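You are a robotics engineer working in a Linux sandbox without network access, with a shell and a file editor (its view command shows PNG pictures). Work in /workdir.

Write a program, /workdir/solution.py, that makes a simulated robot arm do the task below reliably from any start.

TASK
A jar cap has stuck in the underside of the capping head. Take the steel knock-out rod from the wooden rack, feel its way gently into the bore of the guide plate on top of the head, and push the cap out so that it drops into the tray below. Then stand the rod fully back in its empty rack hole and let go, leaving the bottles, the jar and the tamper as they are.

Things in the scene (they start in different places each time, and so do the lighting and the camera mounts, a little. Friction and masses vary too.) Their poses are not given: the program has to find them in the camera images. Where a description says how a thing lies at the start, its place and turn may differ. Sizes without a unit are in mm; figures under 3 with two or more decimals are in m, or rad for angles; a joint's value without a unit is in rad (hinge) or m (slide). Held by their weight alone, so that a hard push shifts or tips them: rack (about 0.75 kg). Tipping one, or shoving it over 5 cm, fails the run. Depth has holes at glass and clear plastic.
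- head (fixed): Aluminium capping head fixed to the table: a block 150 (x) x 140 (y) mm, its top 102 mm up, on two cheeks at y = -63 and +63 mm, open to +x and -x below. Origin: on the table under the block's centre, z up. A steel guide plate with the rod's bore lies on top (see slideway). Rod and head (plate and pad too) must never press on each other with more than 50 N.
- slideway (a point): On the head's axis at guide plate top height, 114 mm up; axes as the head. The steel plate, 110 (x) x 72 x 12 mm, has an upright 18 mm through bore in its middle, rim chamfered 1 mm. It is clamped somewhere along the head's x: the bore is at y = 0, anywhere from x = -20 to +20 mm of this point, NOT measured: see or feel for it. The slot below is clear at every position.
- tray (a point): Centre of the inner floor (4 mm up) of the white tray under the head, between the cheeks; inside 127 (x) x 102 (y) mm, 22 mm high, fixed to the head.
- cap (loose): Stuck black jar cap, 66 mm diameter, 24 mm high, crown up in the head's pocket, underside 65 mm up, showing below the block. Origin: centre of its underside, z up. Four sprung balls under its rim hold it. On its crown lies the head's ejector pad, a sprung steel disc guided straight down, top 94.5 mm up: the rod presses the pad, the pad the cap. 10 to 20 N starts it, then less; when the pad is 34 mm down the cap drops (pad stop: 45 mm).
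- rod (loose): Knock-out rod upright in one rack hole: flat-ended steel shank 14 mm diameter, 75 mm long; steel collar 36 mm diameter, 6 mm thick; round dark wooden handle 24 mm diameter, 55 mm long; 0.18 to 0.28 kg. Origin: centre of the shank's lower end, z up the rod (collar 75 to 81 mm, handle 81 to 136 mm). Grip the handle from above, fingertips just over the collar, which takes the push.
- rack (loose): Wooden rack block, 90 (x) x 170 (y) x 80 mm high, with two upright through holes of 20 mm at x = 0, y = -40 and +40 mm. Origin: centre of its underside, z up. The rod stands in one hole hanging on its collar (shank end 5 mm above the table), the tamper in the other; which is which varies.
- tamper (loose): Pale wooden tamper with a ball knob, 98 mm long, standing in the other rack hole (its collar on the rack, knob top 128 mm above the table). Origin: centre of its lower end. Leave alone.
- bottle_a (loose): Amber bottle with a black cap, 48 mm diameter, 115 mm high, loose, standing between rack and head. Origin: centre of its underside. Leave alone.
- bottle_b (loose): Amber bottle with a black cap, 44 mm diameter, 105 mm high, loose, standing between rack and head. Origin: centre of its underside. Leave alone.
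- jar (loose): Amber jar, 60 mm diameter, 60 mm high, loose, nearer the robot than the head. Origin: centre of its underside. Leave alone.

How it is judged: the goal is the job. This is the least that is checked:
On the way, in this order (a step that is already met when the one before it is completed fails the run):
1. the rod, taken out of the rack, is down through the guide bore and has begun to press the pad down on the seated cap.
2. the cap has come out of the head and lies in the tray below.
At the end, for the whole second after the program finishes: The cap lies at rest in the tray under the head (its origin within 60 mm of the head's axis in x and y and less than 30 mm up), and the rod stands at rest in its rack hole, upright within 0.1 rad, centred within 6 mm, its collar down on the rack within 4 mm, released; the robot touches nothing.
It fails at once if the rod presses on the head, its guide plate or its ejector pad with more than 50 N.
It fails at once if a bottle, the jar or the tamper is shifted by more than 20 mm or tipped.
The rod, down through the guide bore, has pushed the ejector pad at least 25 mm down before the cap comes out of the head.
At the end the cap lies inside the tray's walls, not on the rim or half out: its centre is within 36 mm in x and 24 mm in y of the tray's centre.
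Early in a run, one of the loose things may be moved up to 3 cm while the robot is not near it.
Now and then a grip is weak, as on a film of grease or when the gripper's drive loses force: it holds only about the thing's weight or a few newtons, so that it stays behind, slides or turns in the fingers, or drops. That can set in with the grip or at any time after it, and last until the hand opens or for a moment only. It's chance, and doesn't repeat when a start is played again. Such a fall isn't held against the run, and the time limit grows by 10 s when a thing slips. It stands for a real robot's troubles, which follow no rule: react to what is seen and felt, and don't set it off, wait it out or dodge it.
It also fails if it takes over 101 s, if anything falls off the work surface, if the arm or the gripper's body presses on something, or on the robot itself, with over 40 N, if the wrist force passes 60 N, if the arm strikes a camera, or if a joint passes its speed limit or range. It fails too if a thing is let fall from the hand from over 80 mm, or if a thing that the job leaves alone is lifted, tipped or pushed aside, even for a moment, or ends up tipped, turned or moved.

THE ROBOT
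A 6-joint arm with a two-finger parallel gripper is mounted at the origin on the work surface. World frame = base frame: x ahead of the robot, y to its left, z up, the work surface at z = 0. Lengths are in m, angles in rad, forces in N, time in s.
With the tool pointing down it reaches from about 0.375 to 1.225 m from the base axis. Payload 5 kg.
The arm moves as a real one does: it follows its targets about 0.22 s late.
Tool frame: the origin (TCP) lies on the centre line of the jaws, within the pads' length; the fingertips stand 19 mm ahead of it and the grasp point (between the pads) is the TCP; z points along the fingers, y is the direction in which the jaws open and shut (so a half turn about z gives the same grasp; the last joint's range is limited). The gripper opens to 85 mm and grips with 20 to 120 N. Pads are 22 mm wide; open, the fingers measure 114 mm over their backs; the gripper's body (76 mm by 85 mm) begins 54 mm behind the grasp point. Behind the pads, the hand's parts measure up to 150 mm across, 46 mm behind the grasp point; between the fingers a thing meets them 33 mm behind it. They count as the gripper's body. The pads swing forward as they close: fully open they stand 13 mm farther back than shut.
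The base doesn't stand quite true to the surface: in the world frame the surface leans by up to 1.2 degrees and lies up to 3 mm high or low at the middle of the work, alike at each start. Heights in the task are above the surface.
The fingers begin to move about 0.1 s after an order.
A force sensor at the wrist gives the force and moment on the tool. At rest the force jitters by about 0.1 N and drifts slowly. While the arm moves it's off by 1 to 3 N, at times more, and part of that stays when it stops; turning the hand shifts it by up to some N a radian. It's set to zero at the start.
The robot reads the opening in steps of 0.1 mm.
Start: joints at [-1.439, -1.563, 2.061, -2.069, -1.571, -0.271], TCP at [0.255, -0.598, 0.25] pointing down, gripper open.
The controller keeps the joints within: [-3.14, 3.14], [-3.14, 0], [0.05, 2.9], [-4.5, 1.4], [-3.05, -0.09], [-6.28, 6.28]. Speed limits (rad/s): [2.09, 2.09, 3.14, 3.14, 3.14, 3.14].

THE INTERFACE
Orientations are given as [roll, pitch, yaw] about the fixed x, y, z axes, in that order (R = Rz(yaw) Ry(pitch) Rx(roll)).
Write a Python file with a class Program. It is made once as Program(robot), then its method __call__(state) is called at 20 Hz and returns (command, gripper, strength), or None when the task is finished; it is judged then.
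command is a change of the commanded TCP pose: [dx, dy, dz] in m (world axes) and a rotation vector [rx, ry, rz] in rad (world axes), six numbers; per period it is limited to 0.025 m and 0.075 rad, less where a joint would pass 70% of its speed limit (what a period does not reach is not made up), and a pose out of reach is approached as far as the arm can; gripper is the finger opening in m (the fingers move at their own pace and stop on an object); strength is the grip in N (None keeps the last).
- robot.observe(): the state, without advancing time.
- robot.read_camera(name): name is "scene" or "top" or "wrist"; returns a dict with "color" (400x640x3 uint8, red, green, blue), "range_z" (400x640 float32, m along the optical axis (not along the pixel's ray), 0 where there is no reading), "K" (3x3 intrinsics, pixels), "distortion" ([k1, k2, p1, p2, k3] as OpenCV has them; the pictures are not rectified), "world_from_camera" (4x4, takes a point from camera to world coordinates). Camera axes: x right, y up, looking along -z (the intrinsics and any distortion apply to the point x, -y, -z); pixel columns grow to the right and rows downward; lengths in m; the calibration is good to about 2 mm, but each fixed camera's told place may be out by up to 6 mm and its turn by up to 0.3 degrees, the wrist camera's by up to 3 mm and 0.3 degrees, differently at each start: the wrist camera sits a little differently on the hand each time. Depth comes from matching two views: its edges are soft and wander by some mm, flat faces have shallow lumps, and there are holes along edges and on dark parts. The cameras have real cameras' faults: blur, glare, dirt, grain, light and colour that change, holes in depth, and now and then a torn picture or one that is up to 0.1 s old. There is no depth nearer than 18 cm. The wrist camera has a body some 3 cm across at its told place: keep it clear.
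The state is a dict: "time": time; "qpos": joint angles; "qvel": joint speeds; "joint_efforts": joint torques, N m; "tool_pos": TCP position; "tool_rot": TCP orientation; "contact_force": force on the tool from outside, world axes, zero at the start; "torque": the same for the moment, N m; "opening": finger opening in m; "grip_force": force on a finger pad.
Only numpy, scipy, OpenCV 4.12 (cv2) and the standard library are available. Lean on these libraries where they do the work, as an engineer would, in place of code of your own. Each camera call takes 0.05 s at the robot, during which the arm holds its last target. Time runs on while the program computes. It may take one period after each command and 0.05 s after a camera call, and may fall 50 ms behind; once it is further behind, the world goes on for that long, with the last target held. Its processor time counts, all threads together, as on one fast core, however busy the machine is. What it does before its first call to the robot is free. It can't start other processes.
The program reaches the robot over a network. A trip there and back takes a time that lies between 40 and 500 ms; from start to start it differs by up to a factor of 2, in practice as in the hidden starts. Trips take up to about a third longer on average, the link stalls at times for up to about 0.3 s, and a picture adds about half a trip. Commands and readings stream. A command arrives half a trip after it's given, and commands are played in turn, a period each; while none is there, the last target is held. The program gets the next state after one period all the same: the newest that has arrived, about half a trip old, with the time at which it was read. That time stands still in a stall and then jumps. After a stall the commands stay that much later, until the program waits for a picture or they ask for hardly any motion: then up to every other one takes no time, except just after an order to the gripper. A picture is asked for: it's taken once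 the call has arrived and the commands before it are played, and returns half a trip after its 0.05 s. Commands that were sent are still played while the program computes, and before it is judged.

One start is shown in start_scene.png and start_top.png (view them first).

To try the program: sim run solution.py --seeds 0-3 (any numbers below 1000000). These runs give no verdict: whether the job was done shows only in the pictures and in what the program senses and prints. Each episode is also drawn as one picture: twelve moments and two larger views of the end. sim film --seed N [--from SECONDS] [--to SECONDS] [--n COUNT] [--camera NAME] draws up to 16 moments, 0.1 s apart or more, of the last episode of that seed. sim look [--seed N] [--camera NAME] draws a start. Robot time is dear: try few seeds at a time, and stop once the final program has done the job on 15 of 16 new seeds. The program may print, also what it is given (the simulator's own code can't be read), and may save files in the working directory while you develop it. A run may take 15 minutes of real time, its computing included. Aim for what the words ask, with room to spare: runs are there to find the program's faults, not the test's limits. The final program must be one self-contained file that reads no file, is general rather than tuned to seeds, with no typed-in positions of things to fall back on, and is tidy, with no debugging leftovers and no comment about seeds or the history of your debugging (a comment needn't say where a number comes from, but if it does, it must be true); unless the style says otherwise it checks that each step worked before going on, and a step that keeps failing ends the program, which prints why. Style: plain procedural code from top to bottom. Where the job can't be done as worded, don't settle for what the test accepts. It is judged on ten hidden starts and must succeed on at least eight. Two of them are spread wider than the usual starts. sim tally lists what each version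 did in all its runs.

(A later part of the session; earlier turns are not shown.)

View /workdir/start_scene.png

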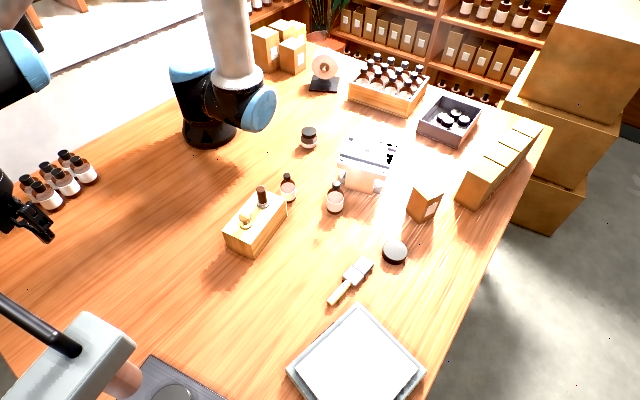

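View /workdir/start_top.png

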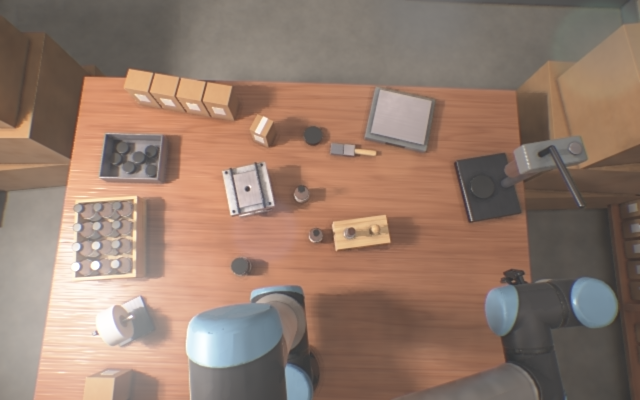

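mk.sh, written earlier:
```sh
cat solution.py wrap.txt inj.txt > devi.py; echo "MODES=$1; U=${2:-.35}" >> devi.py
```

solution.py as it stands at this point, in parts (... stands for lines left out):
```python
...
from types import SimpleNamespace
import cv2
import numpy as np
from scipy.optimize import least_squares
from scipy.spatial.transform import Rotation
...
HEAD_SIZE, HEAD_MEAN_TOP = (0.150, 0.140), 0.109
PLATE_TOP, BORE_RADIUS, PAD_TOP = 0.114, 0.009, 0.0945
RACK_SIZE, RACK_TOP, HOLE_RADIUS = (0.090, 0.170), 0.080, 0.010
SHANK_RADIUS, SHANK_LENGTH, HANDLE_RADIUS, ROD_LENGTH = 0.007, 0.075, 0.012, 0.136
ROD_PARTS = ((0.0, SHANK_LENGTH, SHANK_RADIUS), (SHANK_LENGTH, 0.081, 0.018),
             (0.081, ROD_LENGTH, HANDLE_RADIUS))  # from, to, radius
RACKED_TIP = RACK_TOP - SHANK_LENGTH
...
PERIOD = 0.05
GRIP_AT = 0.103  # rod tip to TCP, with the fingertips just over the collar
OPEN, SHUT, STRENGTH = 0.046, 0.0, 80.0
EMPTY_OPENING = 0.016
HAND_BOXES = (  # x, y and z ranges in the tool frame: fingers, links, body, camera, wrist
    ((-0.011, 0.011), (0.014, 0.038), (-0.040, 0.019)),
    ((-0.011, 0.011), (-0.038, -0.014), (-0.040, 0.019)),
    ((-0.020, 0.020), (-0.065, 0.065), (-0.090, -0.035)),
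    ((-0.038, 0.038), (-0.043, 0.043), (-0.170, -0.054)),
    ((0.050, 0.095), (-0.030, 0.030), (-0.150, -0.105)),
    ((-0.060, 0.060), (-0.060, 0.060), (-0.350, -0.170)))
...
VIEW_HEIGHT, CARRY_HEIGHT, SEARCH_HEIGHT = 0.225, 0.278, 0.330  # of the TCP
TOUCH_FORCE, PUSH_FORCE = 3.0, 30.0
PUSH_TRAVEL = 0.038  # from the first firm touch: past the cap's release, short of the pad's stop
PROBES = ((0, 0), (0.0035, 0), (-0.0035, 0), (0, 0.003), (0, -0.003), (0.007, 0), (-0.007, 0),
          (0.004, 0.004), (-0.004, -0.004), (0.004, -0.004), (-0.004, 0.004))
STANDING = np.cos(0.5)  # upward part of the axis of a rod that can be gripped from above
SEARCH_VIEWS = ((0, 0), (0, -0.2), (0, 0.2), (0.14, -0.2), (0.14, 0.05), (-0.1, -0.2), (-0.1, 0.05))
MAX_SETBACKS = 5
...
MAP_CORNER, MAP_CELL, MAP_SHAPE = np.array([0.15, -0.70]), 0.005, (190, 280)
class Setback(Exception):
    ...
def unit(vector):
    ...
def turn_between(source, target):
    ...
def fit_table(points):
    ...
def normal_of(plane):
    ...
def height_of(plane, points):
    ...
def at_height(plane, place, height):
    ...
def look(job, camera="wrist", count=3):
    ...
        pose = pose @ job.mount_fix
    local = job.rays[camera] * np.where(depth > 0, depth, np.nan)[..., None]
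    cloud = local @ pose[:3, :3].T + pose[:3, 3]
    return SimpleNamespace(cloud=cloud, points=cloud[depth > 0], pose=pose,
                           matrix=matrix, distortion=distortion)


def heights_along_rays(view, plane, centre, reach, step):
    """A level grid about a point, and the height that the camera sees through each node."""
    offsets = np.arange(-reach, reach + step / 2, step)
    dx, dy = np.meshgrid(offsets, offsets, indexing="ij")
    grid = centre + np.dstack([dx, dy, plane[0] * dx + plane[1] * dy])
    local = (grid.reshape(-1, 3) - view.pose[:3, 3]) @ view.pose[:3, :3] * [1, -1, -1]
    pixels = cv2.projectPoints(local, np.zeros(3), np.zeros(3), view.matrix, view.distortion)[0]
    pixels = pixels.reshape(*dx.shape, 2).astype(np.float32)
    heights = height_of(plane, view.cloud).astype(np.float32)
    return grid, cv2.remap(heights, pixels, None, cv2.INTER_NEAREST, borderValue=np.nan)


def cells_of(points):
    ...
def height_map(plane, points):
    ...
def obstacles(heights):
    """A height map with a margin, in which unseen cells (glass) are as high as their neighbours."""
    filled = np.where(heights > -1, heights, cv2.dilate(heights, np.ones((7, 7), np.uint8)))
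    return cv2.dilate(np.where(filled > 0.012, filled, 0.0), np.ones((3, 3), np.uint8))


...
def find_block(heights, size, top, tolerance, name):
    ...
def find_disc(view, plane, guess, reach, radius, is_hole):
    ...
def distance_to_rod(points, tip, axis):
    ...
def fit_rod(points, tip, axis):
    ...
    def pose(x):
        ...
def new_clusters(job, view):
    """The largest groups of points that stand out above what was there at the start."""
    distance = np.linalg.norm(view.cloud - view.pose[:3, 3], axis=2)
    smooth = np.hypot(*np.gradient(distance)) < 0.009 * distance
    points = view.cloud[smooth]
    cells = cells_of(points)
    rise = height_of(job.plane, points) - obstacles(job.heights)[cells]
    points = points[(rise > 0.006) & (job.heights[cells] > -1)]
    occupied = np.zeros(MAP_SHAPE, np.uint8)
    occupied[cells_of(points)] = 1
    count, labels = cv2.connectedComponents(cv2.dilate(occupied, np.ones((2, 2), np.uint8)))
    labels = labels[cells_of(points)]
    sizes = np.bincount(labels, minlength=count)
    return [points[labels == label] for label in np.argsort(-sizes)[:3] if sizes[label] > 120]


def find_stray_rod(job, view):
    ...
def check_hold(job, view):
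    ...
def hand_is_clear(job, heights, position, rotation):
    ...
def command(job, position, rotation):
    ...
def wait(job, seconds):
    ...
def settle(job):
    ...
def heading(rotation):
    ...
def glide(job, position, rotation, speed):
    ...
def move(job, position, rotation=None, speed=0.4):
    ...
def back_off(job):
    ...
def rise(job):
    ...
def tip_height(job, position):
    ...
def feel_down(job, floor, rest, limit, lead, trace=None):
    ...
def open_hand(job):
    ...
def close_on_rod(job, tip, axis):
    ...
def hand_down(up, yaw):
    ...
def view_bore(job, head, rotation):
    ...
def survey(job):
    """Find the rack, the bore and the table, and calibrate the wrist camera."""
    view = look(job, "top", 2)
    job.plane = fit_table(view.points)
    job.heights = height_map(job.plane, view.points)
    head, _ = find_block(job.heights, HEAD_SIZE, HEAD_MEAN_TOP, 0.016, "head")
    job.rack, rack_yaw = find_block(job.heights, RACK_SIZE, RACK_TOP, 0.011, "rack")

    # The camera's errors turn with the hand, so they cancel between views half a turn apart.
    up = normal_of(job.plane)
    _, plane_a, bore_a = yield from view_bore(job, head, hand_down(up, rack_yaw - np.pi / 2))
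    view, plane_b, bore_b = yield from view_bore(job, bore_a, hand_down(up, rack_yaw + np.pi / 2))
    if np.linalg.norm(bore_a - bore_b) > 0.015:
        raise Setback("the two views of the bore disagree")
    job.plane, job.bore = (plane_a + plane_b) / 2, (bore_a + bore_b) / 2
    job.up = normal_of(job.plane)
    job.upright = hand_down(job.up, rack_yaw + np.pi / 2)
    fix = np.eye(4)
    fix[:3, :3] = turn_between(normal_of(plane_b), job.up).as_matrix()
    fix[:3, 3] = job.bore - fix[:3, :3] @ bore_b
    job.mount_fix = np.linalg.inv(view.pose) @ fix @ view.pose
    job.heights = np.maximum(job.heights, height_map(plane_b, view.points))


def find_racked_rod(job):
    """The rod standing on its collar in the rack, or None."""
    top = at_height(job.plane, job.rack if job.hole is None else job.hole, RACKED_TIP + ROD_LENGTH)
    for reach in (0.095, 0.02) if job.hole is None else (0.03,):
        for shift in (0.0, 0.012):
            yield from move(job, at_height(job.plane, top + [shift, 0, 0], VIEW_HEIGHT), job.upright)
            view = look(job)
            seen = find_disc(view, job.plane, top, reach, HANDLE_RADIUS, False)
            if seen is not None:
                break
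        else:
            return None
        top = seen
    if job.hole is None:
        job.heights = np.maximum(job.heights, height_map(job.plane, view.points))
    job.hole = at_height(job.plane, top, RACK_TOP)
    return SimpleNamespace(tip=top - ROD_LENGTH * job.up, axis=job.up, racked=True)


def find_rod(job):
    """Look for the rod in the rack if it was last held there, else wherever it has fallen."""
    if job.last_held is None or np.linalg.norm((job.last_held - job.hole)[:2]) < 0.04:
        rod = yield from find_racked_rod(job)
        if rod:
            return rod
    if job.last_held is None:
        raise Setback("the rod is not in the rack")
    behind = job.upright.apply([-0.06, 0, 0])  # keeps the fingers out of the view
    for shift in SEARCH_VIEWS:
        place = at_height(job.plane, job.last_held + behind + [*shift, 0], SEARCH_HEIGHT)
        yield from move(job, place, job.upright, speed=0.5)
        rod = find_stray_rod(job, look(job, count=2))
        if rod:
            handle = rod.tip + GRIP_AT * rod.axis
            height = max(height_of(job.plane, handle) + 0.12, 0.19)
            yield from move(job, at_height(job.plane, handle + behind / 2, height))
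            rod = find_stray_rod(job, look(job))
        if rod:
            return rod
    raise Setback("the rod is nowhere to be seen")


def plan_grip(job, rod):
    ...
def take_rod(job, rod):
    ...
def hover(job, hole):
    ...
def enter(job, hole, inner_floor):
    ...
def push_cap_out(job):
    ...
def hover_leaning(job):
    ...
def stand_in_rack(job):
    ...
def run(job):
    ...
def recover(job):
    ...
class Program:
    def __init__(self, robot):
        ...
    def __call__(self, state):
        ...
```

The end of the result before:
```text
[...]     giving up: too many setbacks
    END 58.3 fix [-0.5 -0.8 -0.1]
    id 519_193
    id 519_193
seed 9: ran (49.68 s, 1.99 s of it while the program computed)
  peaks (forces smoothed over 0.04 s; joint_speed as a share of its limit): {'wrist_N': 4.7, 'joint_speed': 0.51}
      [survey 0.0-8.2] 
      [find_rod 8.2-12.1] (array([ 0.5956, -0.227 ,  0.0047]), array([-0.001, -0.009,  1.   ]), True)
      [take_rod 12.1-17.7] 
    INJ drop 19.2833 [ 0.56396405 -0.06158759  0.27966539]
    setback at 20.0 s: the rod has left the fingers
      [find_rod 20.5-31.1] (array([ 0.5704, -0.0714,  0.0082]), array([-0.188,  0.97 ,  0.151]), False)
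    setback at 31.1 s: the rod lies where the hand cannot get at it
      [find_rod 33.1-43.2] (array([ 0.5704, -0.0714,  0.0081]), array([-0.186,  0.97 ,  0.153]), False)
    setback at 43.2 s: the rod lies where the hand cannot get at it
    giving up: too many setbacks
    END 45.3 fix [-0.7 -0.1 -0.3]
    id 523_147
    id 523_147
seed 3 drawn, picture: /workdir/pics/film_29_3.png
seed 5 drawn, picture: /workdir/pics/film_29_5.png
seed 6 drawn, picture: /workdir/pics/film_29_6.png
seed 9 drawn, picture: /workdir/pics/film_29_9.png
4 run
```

```bash
cd /workdir; cat > off2.py <<'E'
import solution as S,pickle,sys,numpy as np,time,cv2
from types import SimpleNamespace as N
class Rb:
    def read_camera(s,n): return s.f
rows=[]
for id in sys.argv[1:]:
    F,L,J=pickle.load(open(f'd/r_{id}.pk','rb'));job=N(**J,robot=Rb(),rays={});ims=[]
    for f in F:
        z=f['st']['tool_pos'][2]
        if f['name']!='wrist' or f['st']['time']<19 or f['st']['opening']<.03: continue
        job.robot.f=f;w=S.look(job,count=1);t=time.time();r=S.find_stray_rod(job,w);C=S.new_clusters(job,w)
        print(id,f['st']['time'],f['st']['tool_pos'].round(2),[len(c) for c in C],r and (r.tip.round(4),r.axis.round(3),round(S.height_of(job.plane,r.tip),4)),round(time.time()-t,2))
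        im=cv2.imdecode(f['color'],1)
        def pr(P): return cv2.projectPoints((P-w.pose[:3,3])@w.pose[:3,:3]*[1,-1,-1],np.zeros(3),np.zeros(3),w.matrix,w.distortion)[0].reshape(-1,2).round().astype(int)
        for c in C: u=pr(c);im[u[:,1],u[:,0]]=(0,255,0)
        if r: u=pr(np.array([r.tip,r.tip+.136*r.axis]));cv2.line(im,u[0],u[1],(0,0,255))
        ims.append(cv2.resize(im,(480,300)))
    ims=(ims+[ims[0]*0]*8)[:8];rows+=[np.hstack(ims[:4]),np.hstack(ims[4:])]
    cv2.imwrite(f'h_{id}.png',cv2.resize(np.clip(S.obstacles(job.heights)*1600,0,255)[::-1,::-1],None,fx=3,fy=3,interpolation=0))
cv2.imwrite('m.png',np.vstack(rows))
E
python3 off2.py 558_65 519_193 523_147
```

View /workdir/m.png

View /workdir/h_523_147.png

```text
558_65 40.725 [ 0.55 -0.33  0.33] [127] None 0.18
558_65 42.775 [ 0.55 -0.53  0.33] [159] None 0.15
558_65 45.2 [ 0.55 -0.13  0.33] [] None 0.05
558_65 47.525 [ 0.69 -0.53  0.33] [141] None 0.15
558_65 49.6667 [ 0.69 -0.28  0.33] [] None 0.05
558_65 51.8417 [ 0.45 -0.53  0.33] [198] None 0.17
558_65 53.9 [ 0.45 -0.28  0.33] [] None 0.05
558_65 55.6167 [ 0.55 -0.33  0.33] [] None 0.05
558_65 57.6667 [ 0.55 -0.53  0.33] [158] None 0.16
558_65 60.1083 [ 0.55 -0.13  0.33] [] None 0.05
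558_65 62.5583 [ 0.69 -0.53  0.33] [145] None 0.16
558_65 64.675 [ 0.69 -0.28  0.33] [] None 0.05
558_65 66.8833 [ 0.45 -0.53  0.33] [192] None 0.16
558_65 69.2 [ 0.45 -0.28  0.33] [] None 0.05
558_65 73.2417 [0.78 0.07 0.22] [5650, 1371, 392] None 0.47
519_193 23.0583 [0.58 0.   0.33] [636, 257, 131] None 0.4
519_193 25.125 [ 0.58 -0.2   0.33] [266, 231] None 0.26
519_193 27.5833 [0.58 0.2  0.34] [868, 123] None 0.29
519_193 30.0583 [ 0.72 -0.2   0.33] [1639, 247] None 0.25
519_193 32.2667 [0.72 0.05 0.33] [2183, 268, 130] None 0.37
519_193 34.65 [ 0.48 -0.2   0.33] [361, 259] None 0.26
519_193 36.7333 [0.48 0.05 0.33] [2694, 876, 388] (array([0.553 , 0.0785, 0.011 ]), array([-0.217, -0.966,  0.141]), np.float64(0.0067)) 0.43
519_193 38.9167 [ 0.54 -0.05  0.19] [685, 334] None 0.26
519_193 42.1917 [ 0.58 -0.    0.33] [644, 253, 126] (array([0.554 , 0.0878, 0.0101]), array([-0.189, -0.972,  0.14 ]), np.float64(0.0057)) 0.37
519_193 44.2583 [ 0.54 -0.03  0.19] [610, 325] (array([0.5555, 0.0869, 0.01  ]), array([-0.221, -0.966,  0.135]), np.float64(0.0056)) 0.25
519_193 46.5167 [ 0.58 -0.2   0.33] [483] (array([0.5526, 0.0749, 0.0127]), array([-0.21 , -0.969,  0.128]), np.float64(0.0084)) 0.16
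519_193 49.125 [0.58 0.2  0.34] [933, 152] None 0.29
519_193 51.5917 [ 0.72 -0.2   0.33] [1645, 254] None 0.26
519_193 53.7583 [0.72 0.05 0.33] [2199, 313, 129] None 0.37
519_193 56.225 [ 0.48 -0.2   0.33] [352, 249] None 0.25
519_193 58.3167 [0.48 0.05 0.33] [2695, 878, 245] (array([0.557 , 0.0953, 0.0084]), array([-0.209, -0.966,  0.149]), np.float64(0.0039)) 0.43
519_193 65.525 [0.7  0.18 0.22] [6807, 1645, 517] None 0.4
523_147 22.1333 [ 0.54 -0.08  0.33] [250, 134] None 0.25
523_147 24.0333 [ 0.54 -0.28  0.33] [190] None 0.14
523_147 26.3167 [0.54 0.12 0.33] [950, 201, 164] (array([ 0.5698, -0.0704,  0.0096]), array([-0.191,  0.972,  0.137]), np.float64(0.0079)) 0.37
523_147 28.875 [ 0.68 -0.28  0.33] [327] (array([ 0.586 , -0.1164,  0.0065]), array([-0.267,  0.961,  0.066]), np.float64(0.0053)) 0.15
523_147 31.1083 [ 0.55 -0.05  0.19] [862] (array([ 0.5706, -0.0714,  0.0083]), array([-0.193,  0.969,  0.152]), np.float64(0.0067)) 0.14
523_147 34.1 [ 0.54 -0.08  0.33] [281, 125] None 0.25
523_147 36.1083 [ 0.54 -0.28  0.33] [180] None 0.13
523_147 38.45 [0.54 0.12 0.33] [953, 175, 127] None 0.36
523_147 40.9167 [ 0.68 -0.28  0.33] [319] (array([ 0.5864, -0.1072,  0.0076]), array([-0.312,  0.947,  0.075]), np.float64(0.0063)) 0.17
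523_147 43.2333 [ 0.55 -0.05  0.19] [856] (array([ 0.5705, -0.0712,  0.0083]), array([-0.185,  0.971,  0.15 ]), np.float64(0.0067)) 0.15
523_147 48.1583 [0.71 0.2  0.22] [8744, 480, 423] None 0.39
[ WARN:0@2.513] global loadsave.cpp:1063 imwrite_ Unsupported depth image for selected encoder is fallbacked to CV_8U.
```

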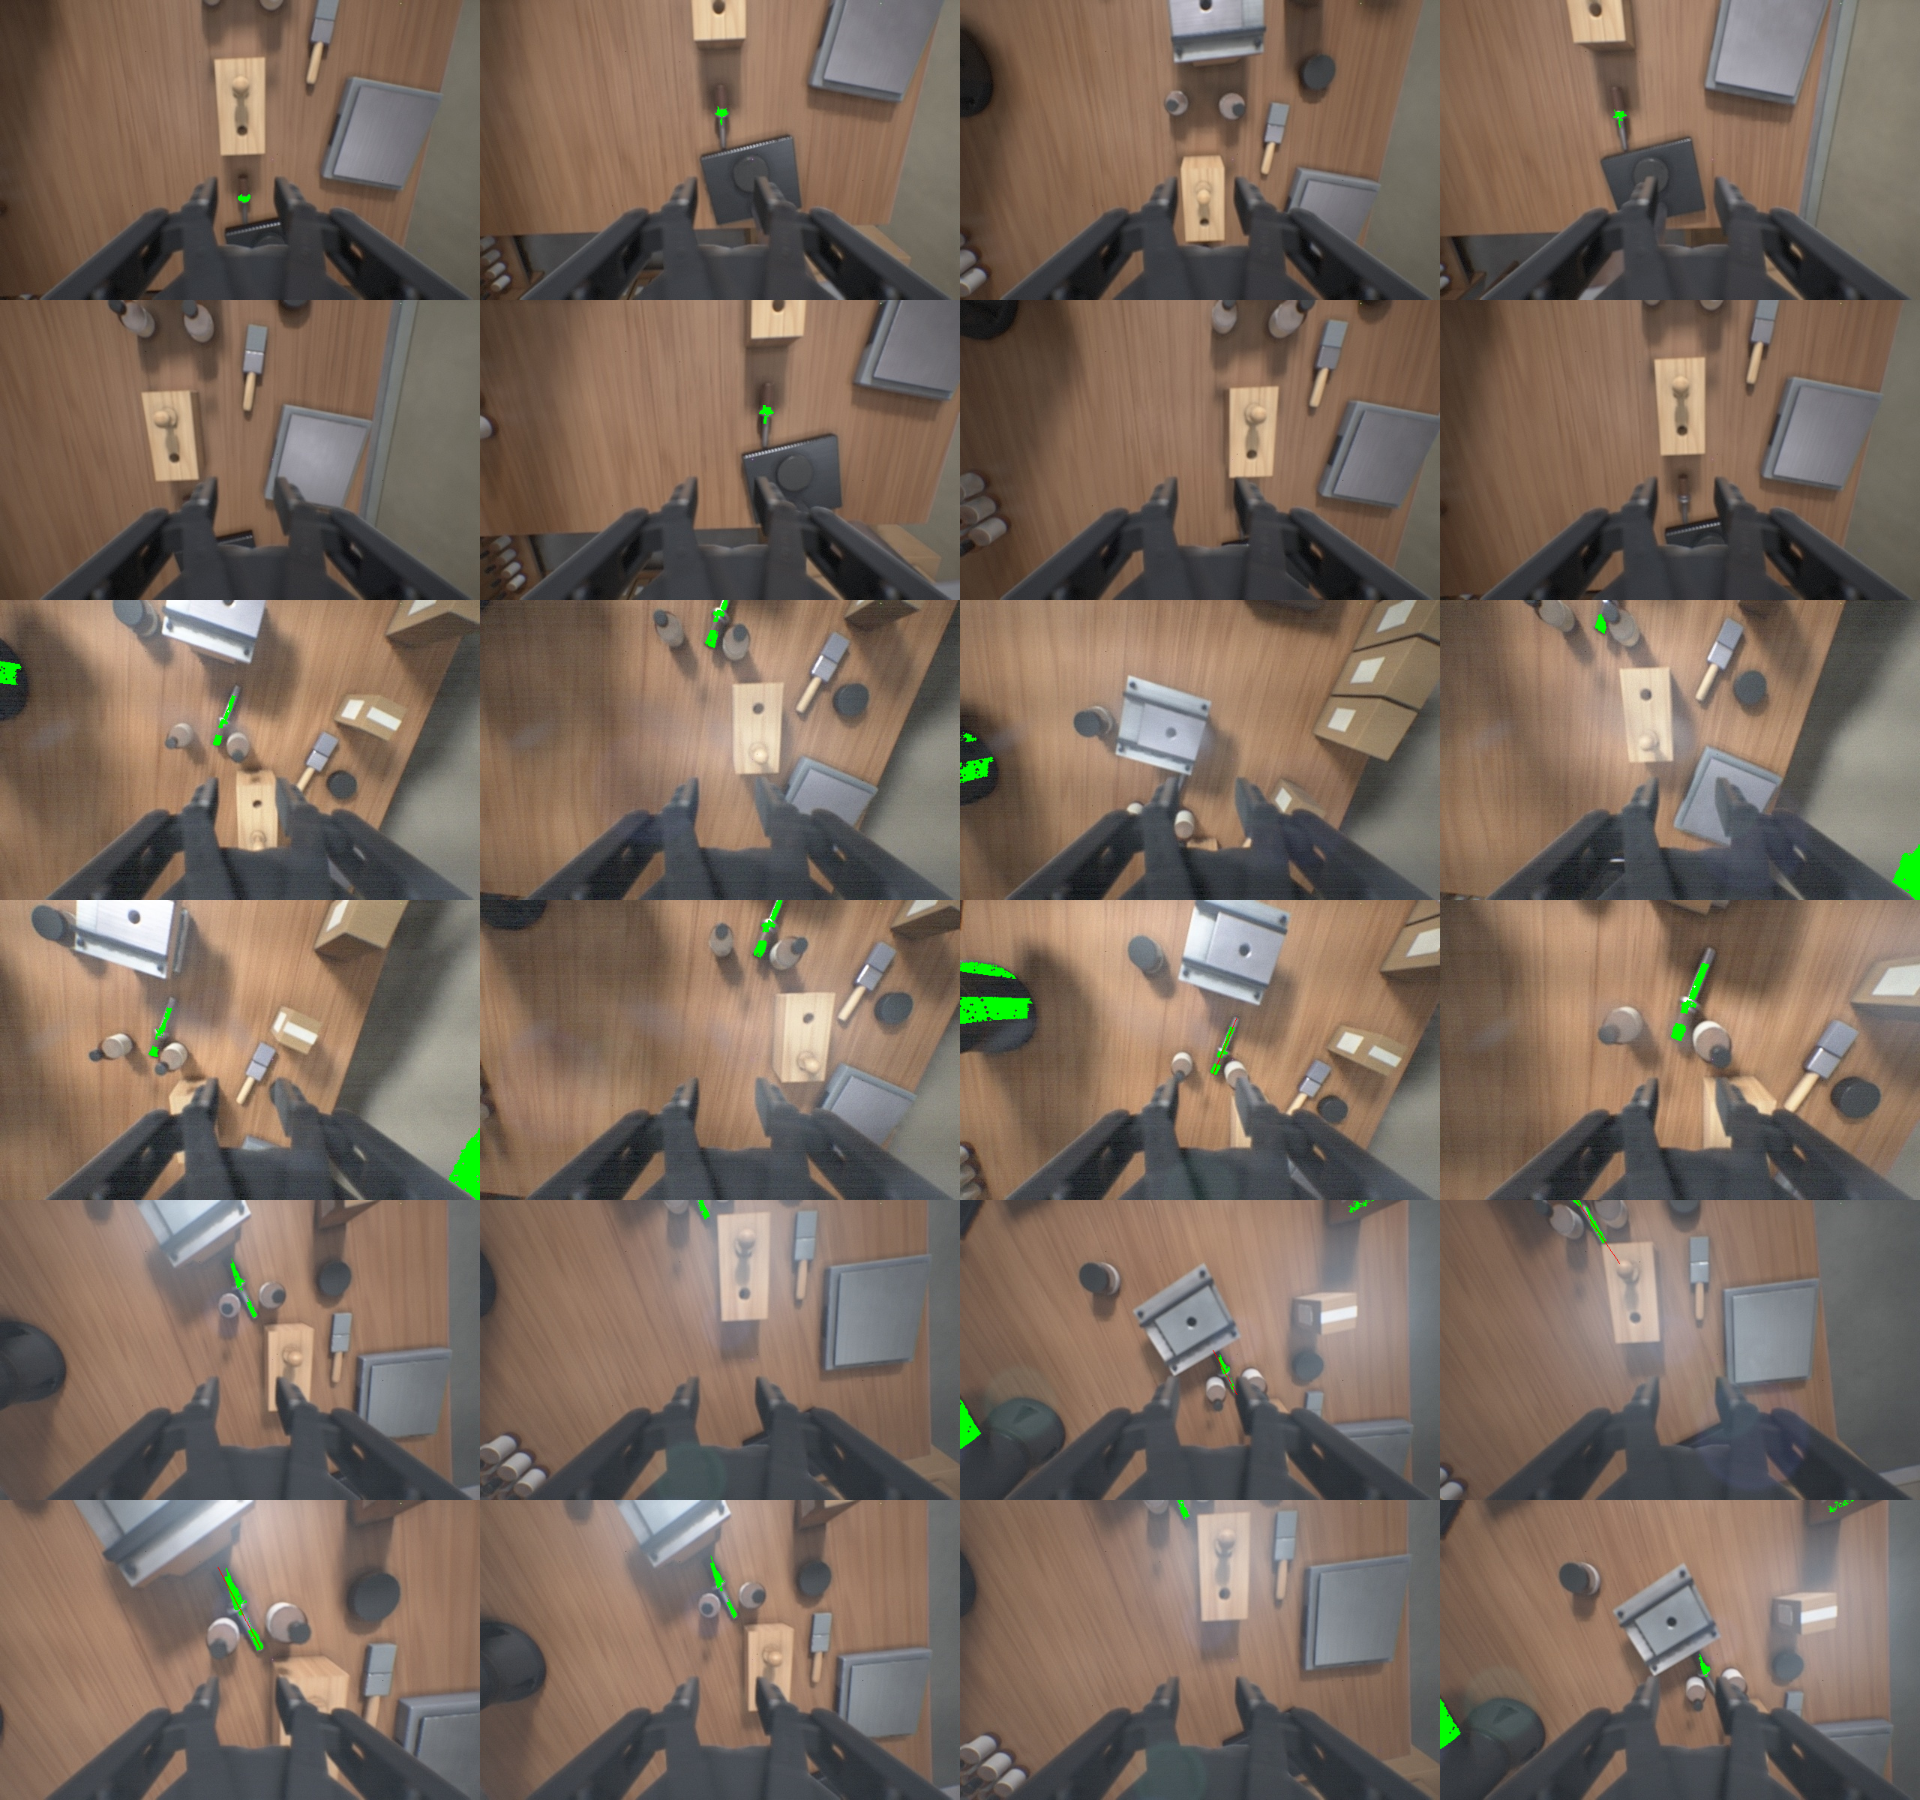

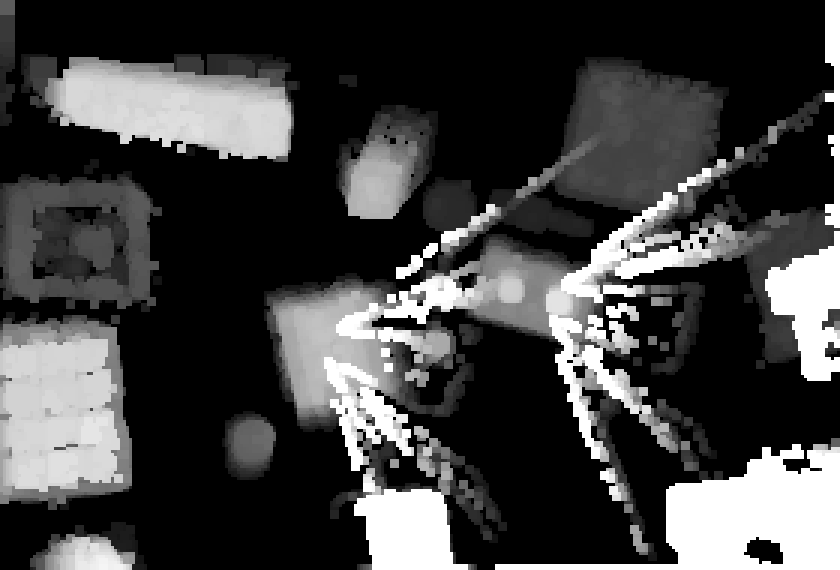

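```bash
cd /workdir; python3 - <<'E'
s=open('solution.py').read()
def rep(a,b):
    global s
    assert s.count(a)==1,a
    s=s.replace(a,b)
rep('''    distance = np.linalg.norm(view.cloud - view.pose[:3, 3], axis=2)
    smooth = np.hypot(*np.gradient(distance)) < 0.009 * distance
    points = view.cloud[smooth]
    cells = cells_of(points)
    rise = height_of(job.plane, points) - obstacles(job.heights)[cells]
    points = points[(rise > 0.006) & (job.heights[cells] > -1)]
''','''    points = face_points(view)
    cells = cells_of(points)
    rise = height_of(job.plane, points) - obstacles(job.heights)[cells]
    in_reach = (np.hypot(*points.T[:2]) > 0.3) & (abs(points[:, 1]) < 0.6)
    points = points[(rise > 0.006) & in_reach]
''')
rep("np.ones((2, 2), np.uint8)","np.ones((3, 3), np.uint8)")
rep('''def heights_along_rays(''','''def face_points(view):
    """The points of a view, without those that float between an edge and its background."""
    distance = np.linalg.norm(view.cloud - view.pose[:3, 3], axis=2)
    return view.cloud[np.hypot(*np.gradient(distance)) < 0.009 * distance]


def heights_along_rays(''')
rep('''    job.heights = height_map(job.plane, view.points)
    head, _ = find_block(job.heights,''','''    job.heights = height_map(job.plane, face_points(view))
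    heights = height_map(job.plane, view.points)
    head, _ = find_block(heights,''')
rep("find_block(job.heights, RACK_SIZE","find_block(heights, RACK_SIZE")
rep("height_map(plane_b, view.points)","height_map(plane_b, face_points(view))")
rep("np.maximum(job.heights, height_map(job.plane, view.points))","np.maximum(job.heights, height_map(job.plane, face_points(view)))")
rep('''        yield from move(job, place, job.upright, speed=0.5)
        rod = find_stray_rod(job, look(job, count=2))
''','''        if not hand_is_clear(job, cv2.dilate(job.heights, np.ones((25, 25))), place, job.upright):
            continue
        yield from move(job, place, job.upright, speed=0.5)
        rod = find_stray_rod(job, look(job, count=2))
''')
rep('''            yield from move(job, at_height(job.plane, handle + behind / 2, height))
            rod = find_stray_rod(job, look(job))
        if rod:
            return rod
''','''            yield from move(job, at_height(job.plane, handle + behind / 2, height))
            return find_stray_rod(job, look(job)) or rod
''')
open('solution.py','w').write(s)
i=open('inj.txt').read()
i=i.replace("            if mode=='head'","            if mode.startswith('open'): go=job.phase=='open'\n            if mode=='head'")
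i+='''
_hv=hover
def hover(job,hole):
    m=MODES[min(MODES,key=lambda k:abs(k-job.bore[0]*1e3-job.bore[1]*1e3))]
    if m.startswith('open') and not hasattr(job,'once') and job.cap_out==(m=='open2'):
        job.once=1
        yield from move(job,at_height(job.plane,job.hole+np.array(OFF),.21),job.upright*Rotation.from_euler('x',.2 if m=='open2' else -.2));job.phase='open'
        yield from wait(job,3)
    return (yield from _hv(job,hole))
'''
open('inj.txt','w').write(i)
E
sh mk.sh "{717:'drop',771:'open',624:'dropback',694:'open',670:'drop',503:'open2'}" .4; echo "MAX_SETBACKS=1;OFF=[-.14,-.05,0]" >> devi.py; sim run devi.py --seeds 2,3,7,9 | grep -v -e printed
```

```text
seed 2: ran (90.33 s, 0.98 s of it while the program computed)
  peaks (forces smoothed over 0.04 s; joint_speed as a share of its limit): {'wrist_N': 12.66, 'joint_speed': 0.46}
      [survey 0.0-8.7] 
      [find_rod 8.7-13.2] (array([ 0.5826, -0.2307,  0.0034]), array([-0.001, -0.009,  1.   ]), True)
      [take_rod 13.2-19.3] 
      [hover 19.3-21.9] 
      [enter 21.9-29.5] 0.0923
    push: 13.5 N to start, 4.2 N on the way, 1.3 N left
      [push_cap_out 19.3-39.4] 
    INJ open2 41.3 [ 0.44219494 -0.2821318   0.20814477]
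    setback at 42.1 s: the rod has left the fingers
      [find_rod 44.0-47.4] (array([ 0.4266, -0.2806,  0.0052]), array([-0.978,  0.151,  0.14 ]), False)
      [take_rod 47.4-57.8] 
      [hover_leaning 57.8-60.9] 
      [enter 60.9-68.6] None
      [stand_in_rack 57.8-79.9] 
      [find_rod 79.9-84.2] (array([ 0.5825, -0.2299,  0.0034]), array([-0.001, -0.009,  1.   ]), True)
    done: the cap is out and the rod stands in the rack
    END 84.2 fix [0.8 1.8 0.5]
    id 476_27
    id 476_27
seed 3: stopped at 59.85 s: the arm or the gripper's body pressed on something with over 40 N (arm forearm on capper_c2) (59.85 s, 0.81 s of it while the program computed)
  peaks (forces smoothed over 0.04 s; joint_speed as a share of its limit): {'wrist_N': 10.44, 'joint_speed': 0.46}
      [survey 0.0-8.5] 
      [find_rod 8.5-12.7] (array([ 0.5486, -0.3251,  0.0037]), array([-0.002, -0.009,  1.   ]), True)
      [take_rod 12.7-18.2] 
      [hover 18.2-21.3] 
      [enter 21.3-28.0] 0.0932
    push: 13.2 N to start, 4.3 N on the way, 1.6 N left
      [push_cap_out 18.2-36.5] 
    INJ dropback 38.225 [ 0.55281204 -0.17991975  0.27741794]
    setback at 39.1 s: the rod has left the fingers
      [find_rod 39.8-43.0] (array([ 0.5443, -0.5756,  0.0031]), array([0.039, 0.987, 0.154]), False)
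      [take_rod 43.0-54.5] 
      [hover_leaning 54.5-58.3] 
    id 558_65
seed 7: ran (40.31 s, 1.03 s of it while the program computed)
  peaks (forces smoothed over 0.04 s; joint_speed as a share of its limit): {'wrist_N': 5.26, 'joint_speed': 0.51}
      [survey 0.0-9.0] 
      [find_rod 9.0-13.5] (array([ 0.6082, -0.2303,  0.0037]), array([-0.002, -0.009,  1.   ]), True)
      [take_rod 13.5-19.3] 
    INJ open 21.2333 [ 0.46820494 -0.28186126  0.20732806]
    setback at 22.0 s: the rod has left the fingers
      [find_rod 24.0-27.2] (array([ 0.4838, -0.2824,  0.0046]), array([ 0.984, -0.106,  0.143]), False)
    setback at 27.2 s: the rod lies where the hand cannot get at it
      [find_rod 29.4-32.8] (array([ 0.4841, -0.2824,  0.0045]), array([ 0.984, -0.104,  0.145]), False)
    setback at 32.8 s: the rod lies where the hand cannot get at it
    giving up: too many setbacks
    END 35.0 fix [ 1.8 -0.2  0.1]
    id 572_199
    id 572_199
seed 9: ran (35.41 s, 1.02 s of it while the program computed)
  peaks (forces smoothed over 0.04 s; joint_speed as a share of its limit): {'wrist_N': 5.0, 'joint_speed': 0.51}
      [survey 0.0-8.3] 
      [find_rod 8.3-12.2] (array([ 0.5954, -0.2269,  0.0047]), array([-0.001, -0.009,  1.   ]), True)
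      [take_rod 12.2-17.8] 
    INJ drop 19.375 [ 0.56642543 -0.07552209  0.27954971]
    setback at 20.1 s: the rod has left the fingers
      [find_rod 20.6-24.0] (array([ 0.5633, -0.079 ,  0.0082]), array([-0.098,  0.984,  0.15 ]), False)
    setback at 24.0 s: the rod lies where the hand cannot get at it
      [find_rod 26.0-29.0] (array([ 0.5637, -0.0791,  0.0082]), array([-0.101,  0.984,  0.149]), False)
    setback at 29.0 s: the rod lies where the hand cannot get at it
    giving up: too many setbacks
    END 31.0 fix [-0.7 -0.1 -0.3]
    id 523_147
    id 523_147
seed 2 drawn, picture: /workdir/pics/film_33_2.png
seed 3 drawn, picture: /workdir/pics/film_33_3.png
seed 7 drawn, picture: /workdir/pics/film_33_7.png
seed 9 drawn, picture: /workdir/pics/film_33_9.png
4 run
```

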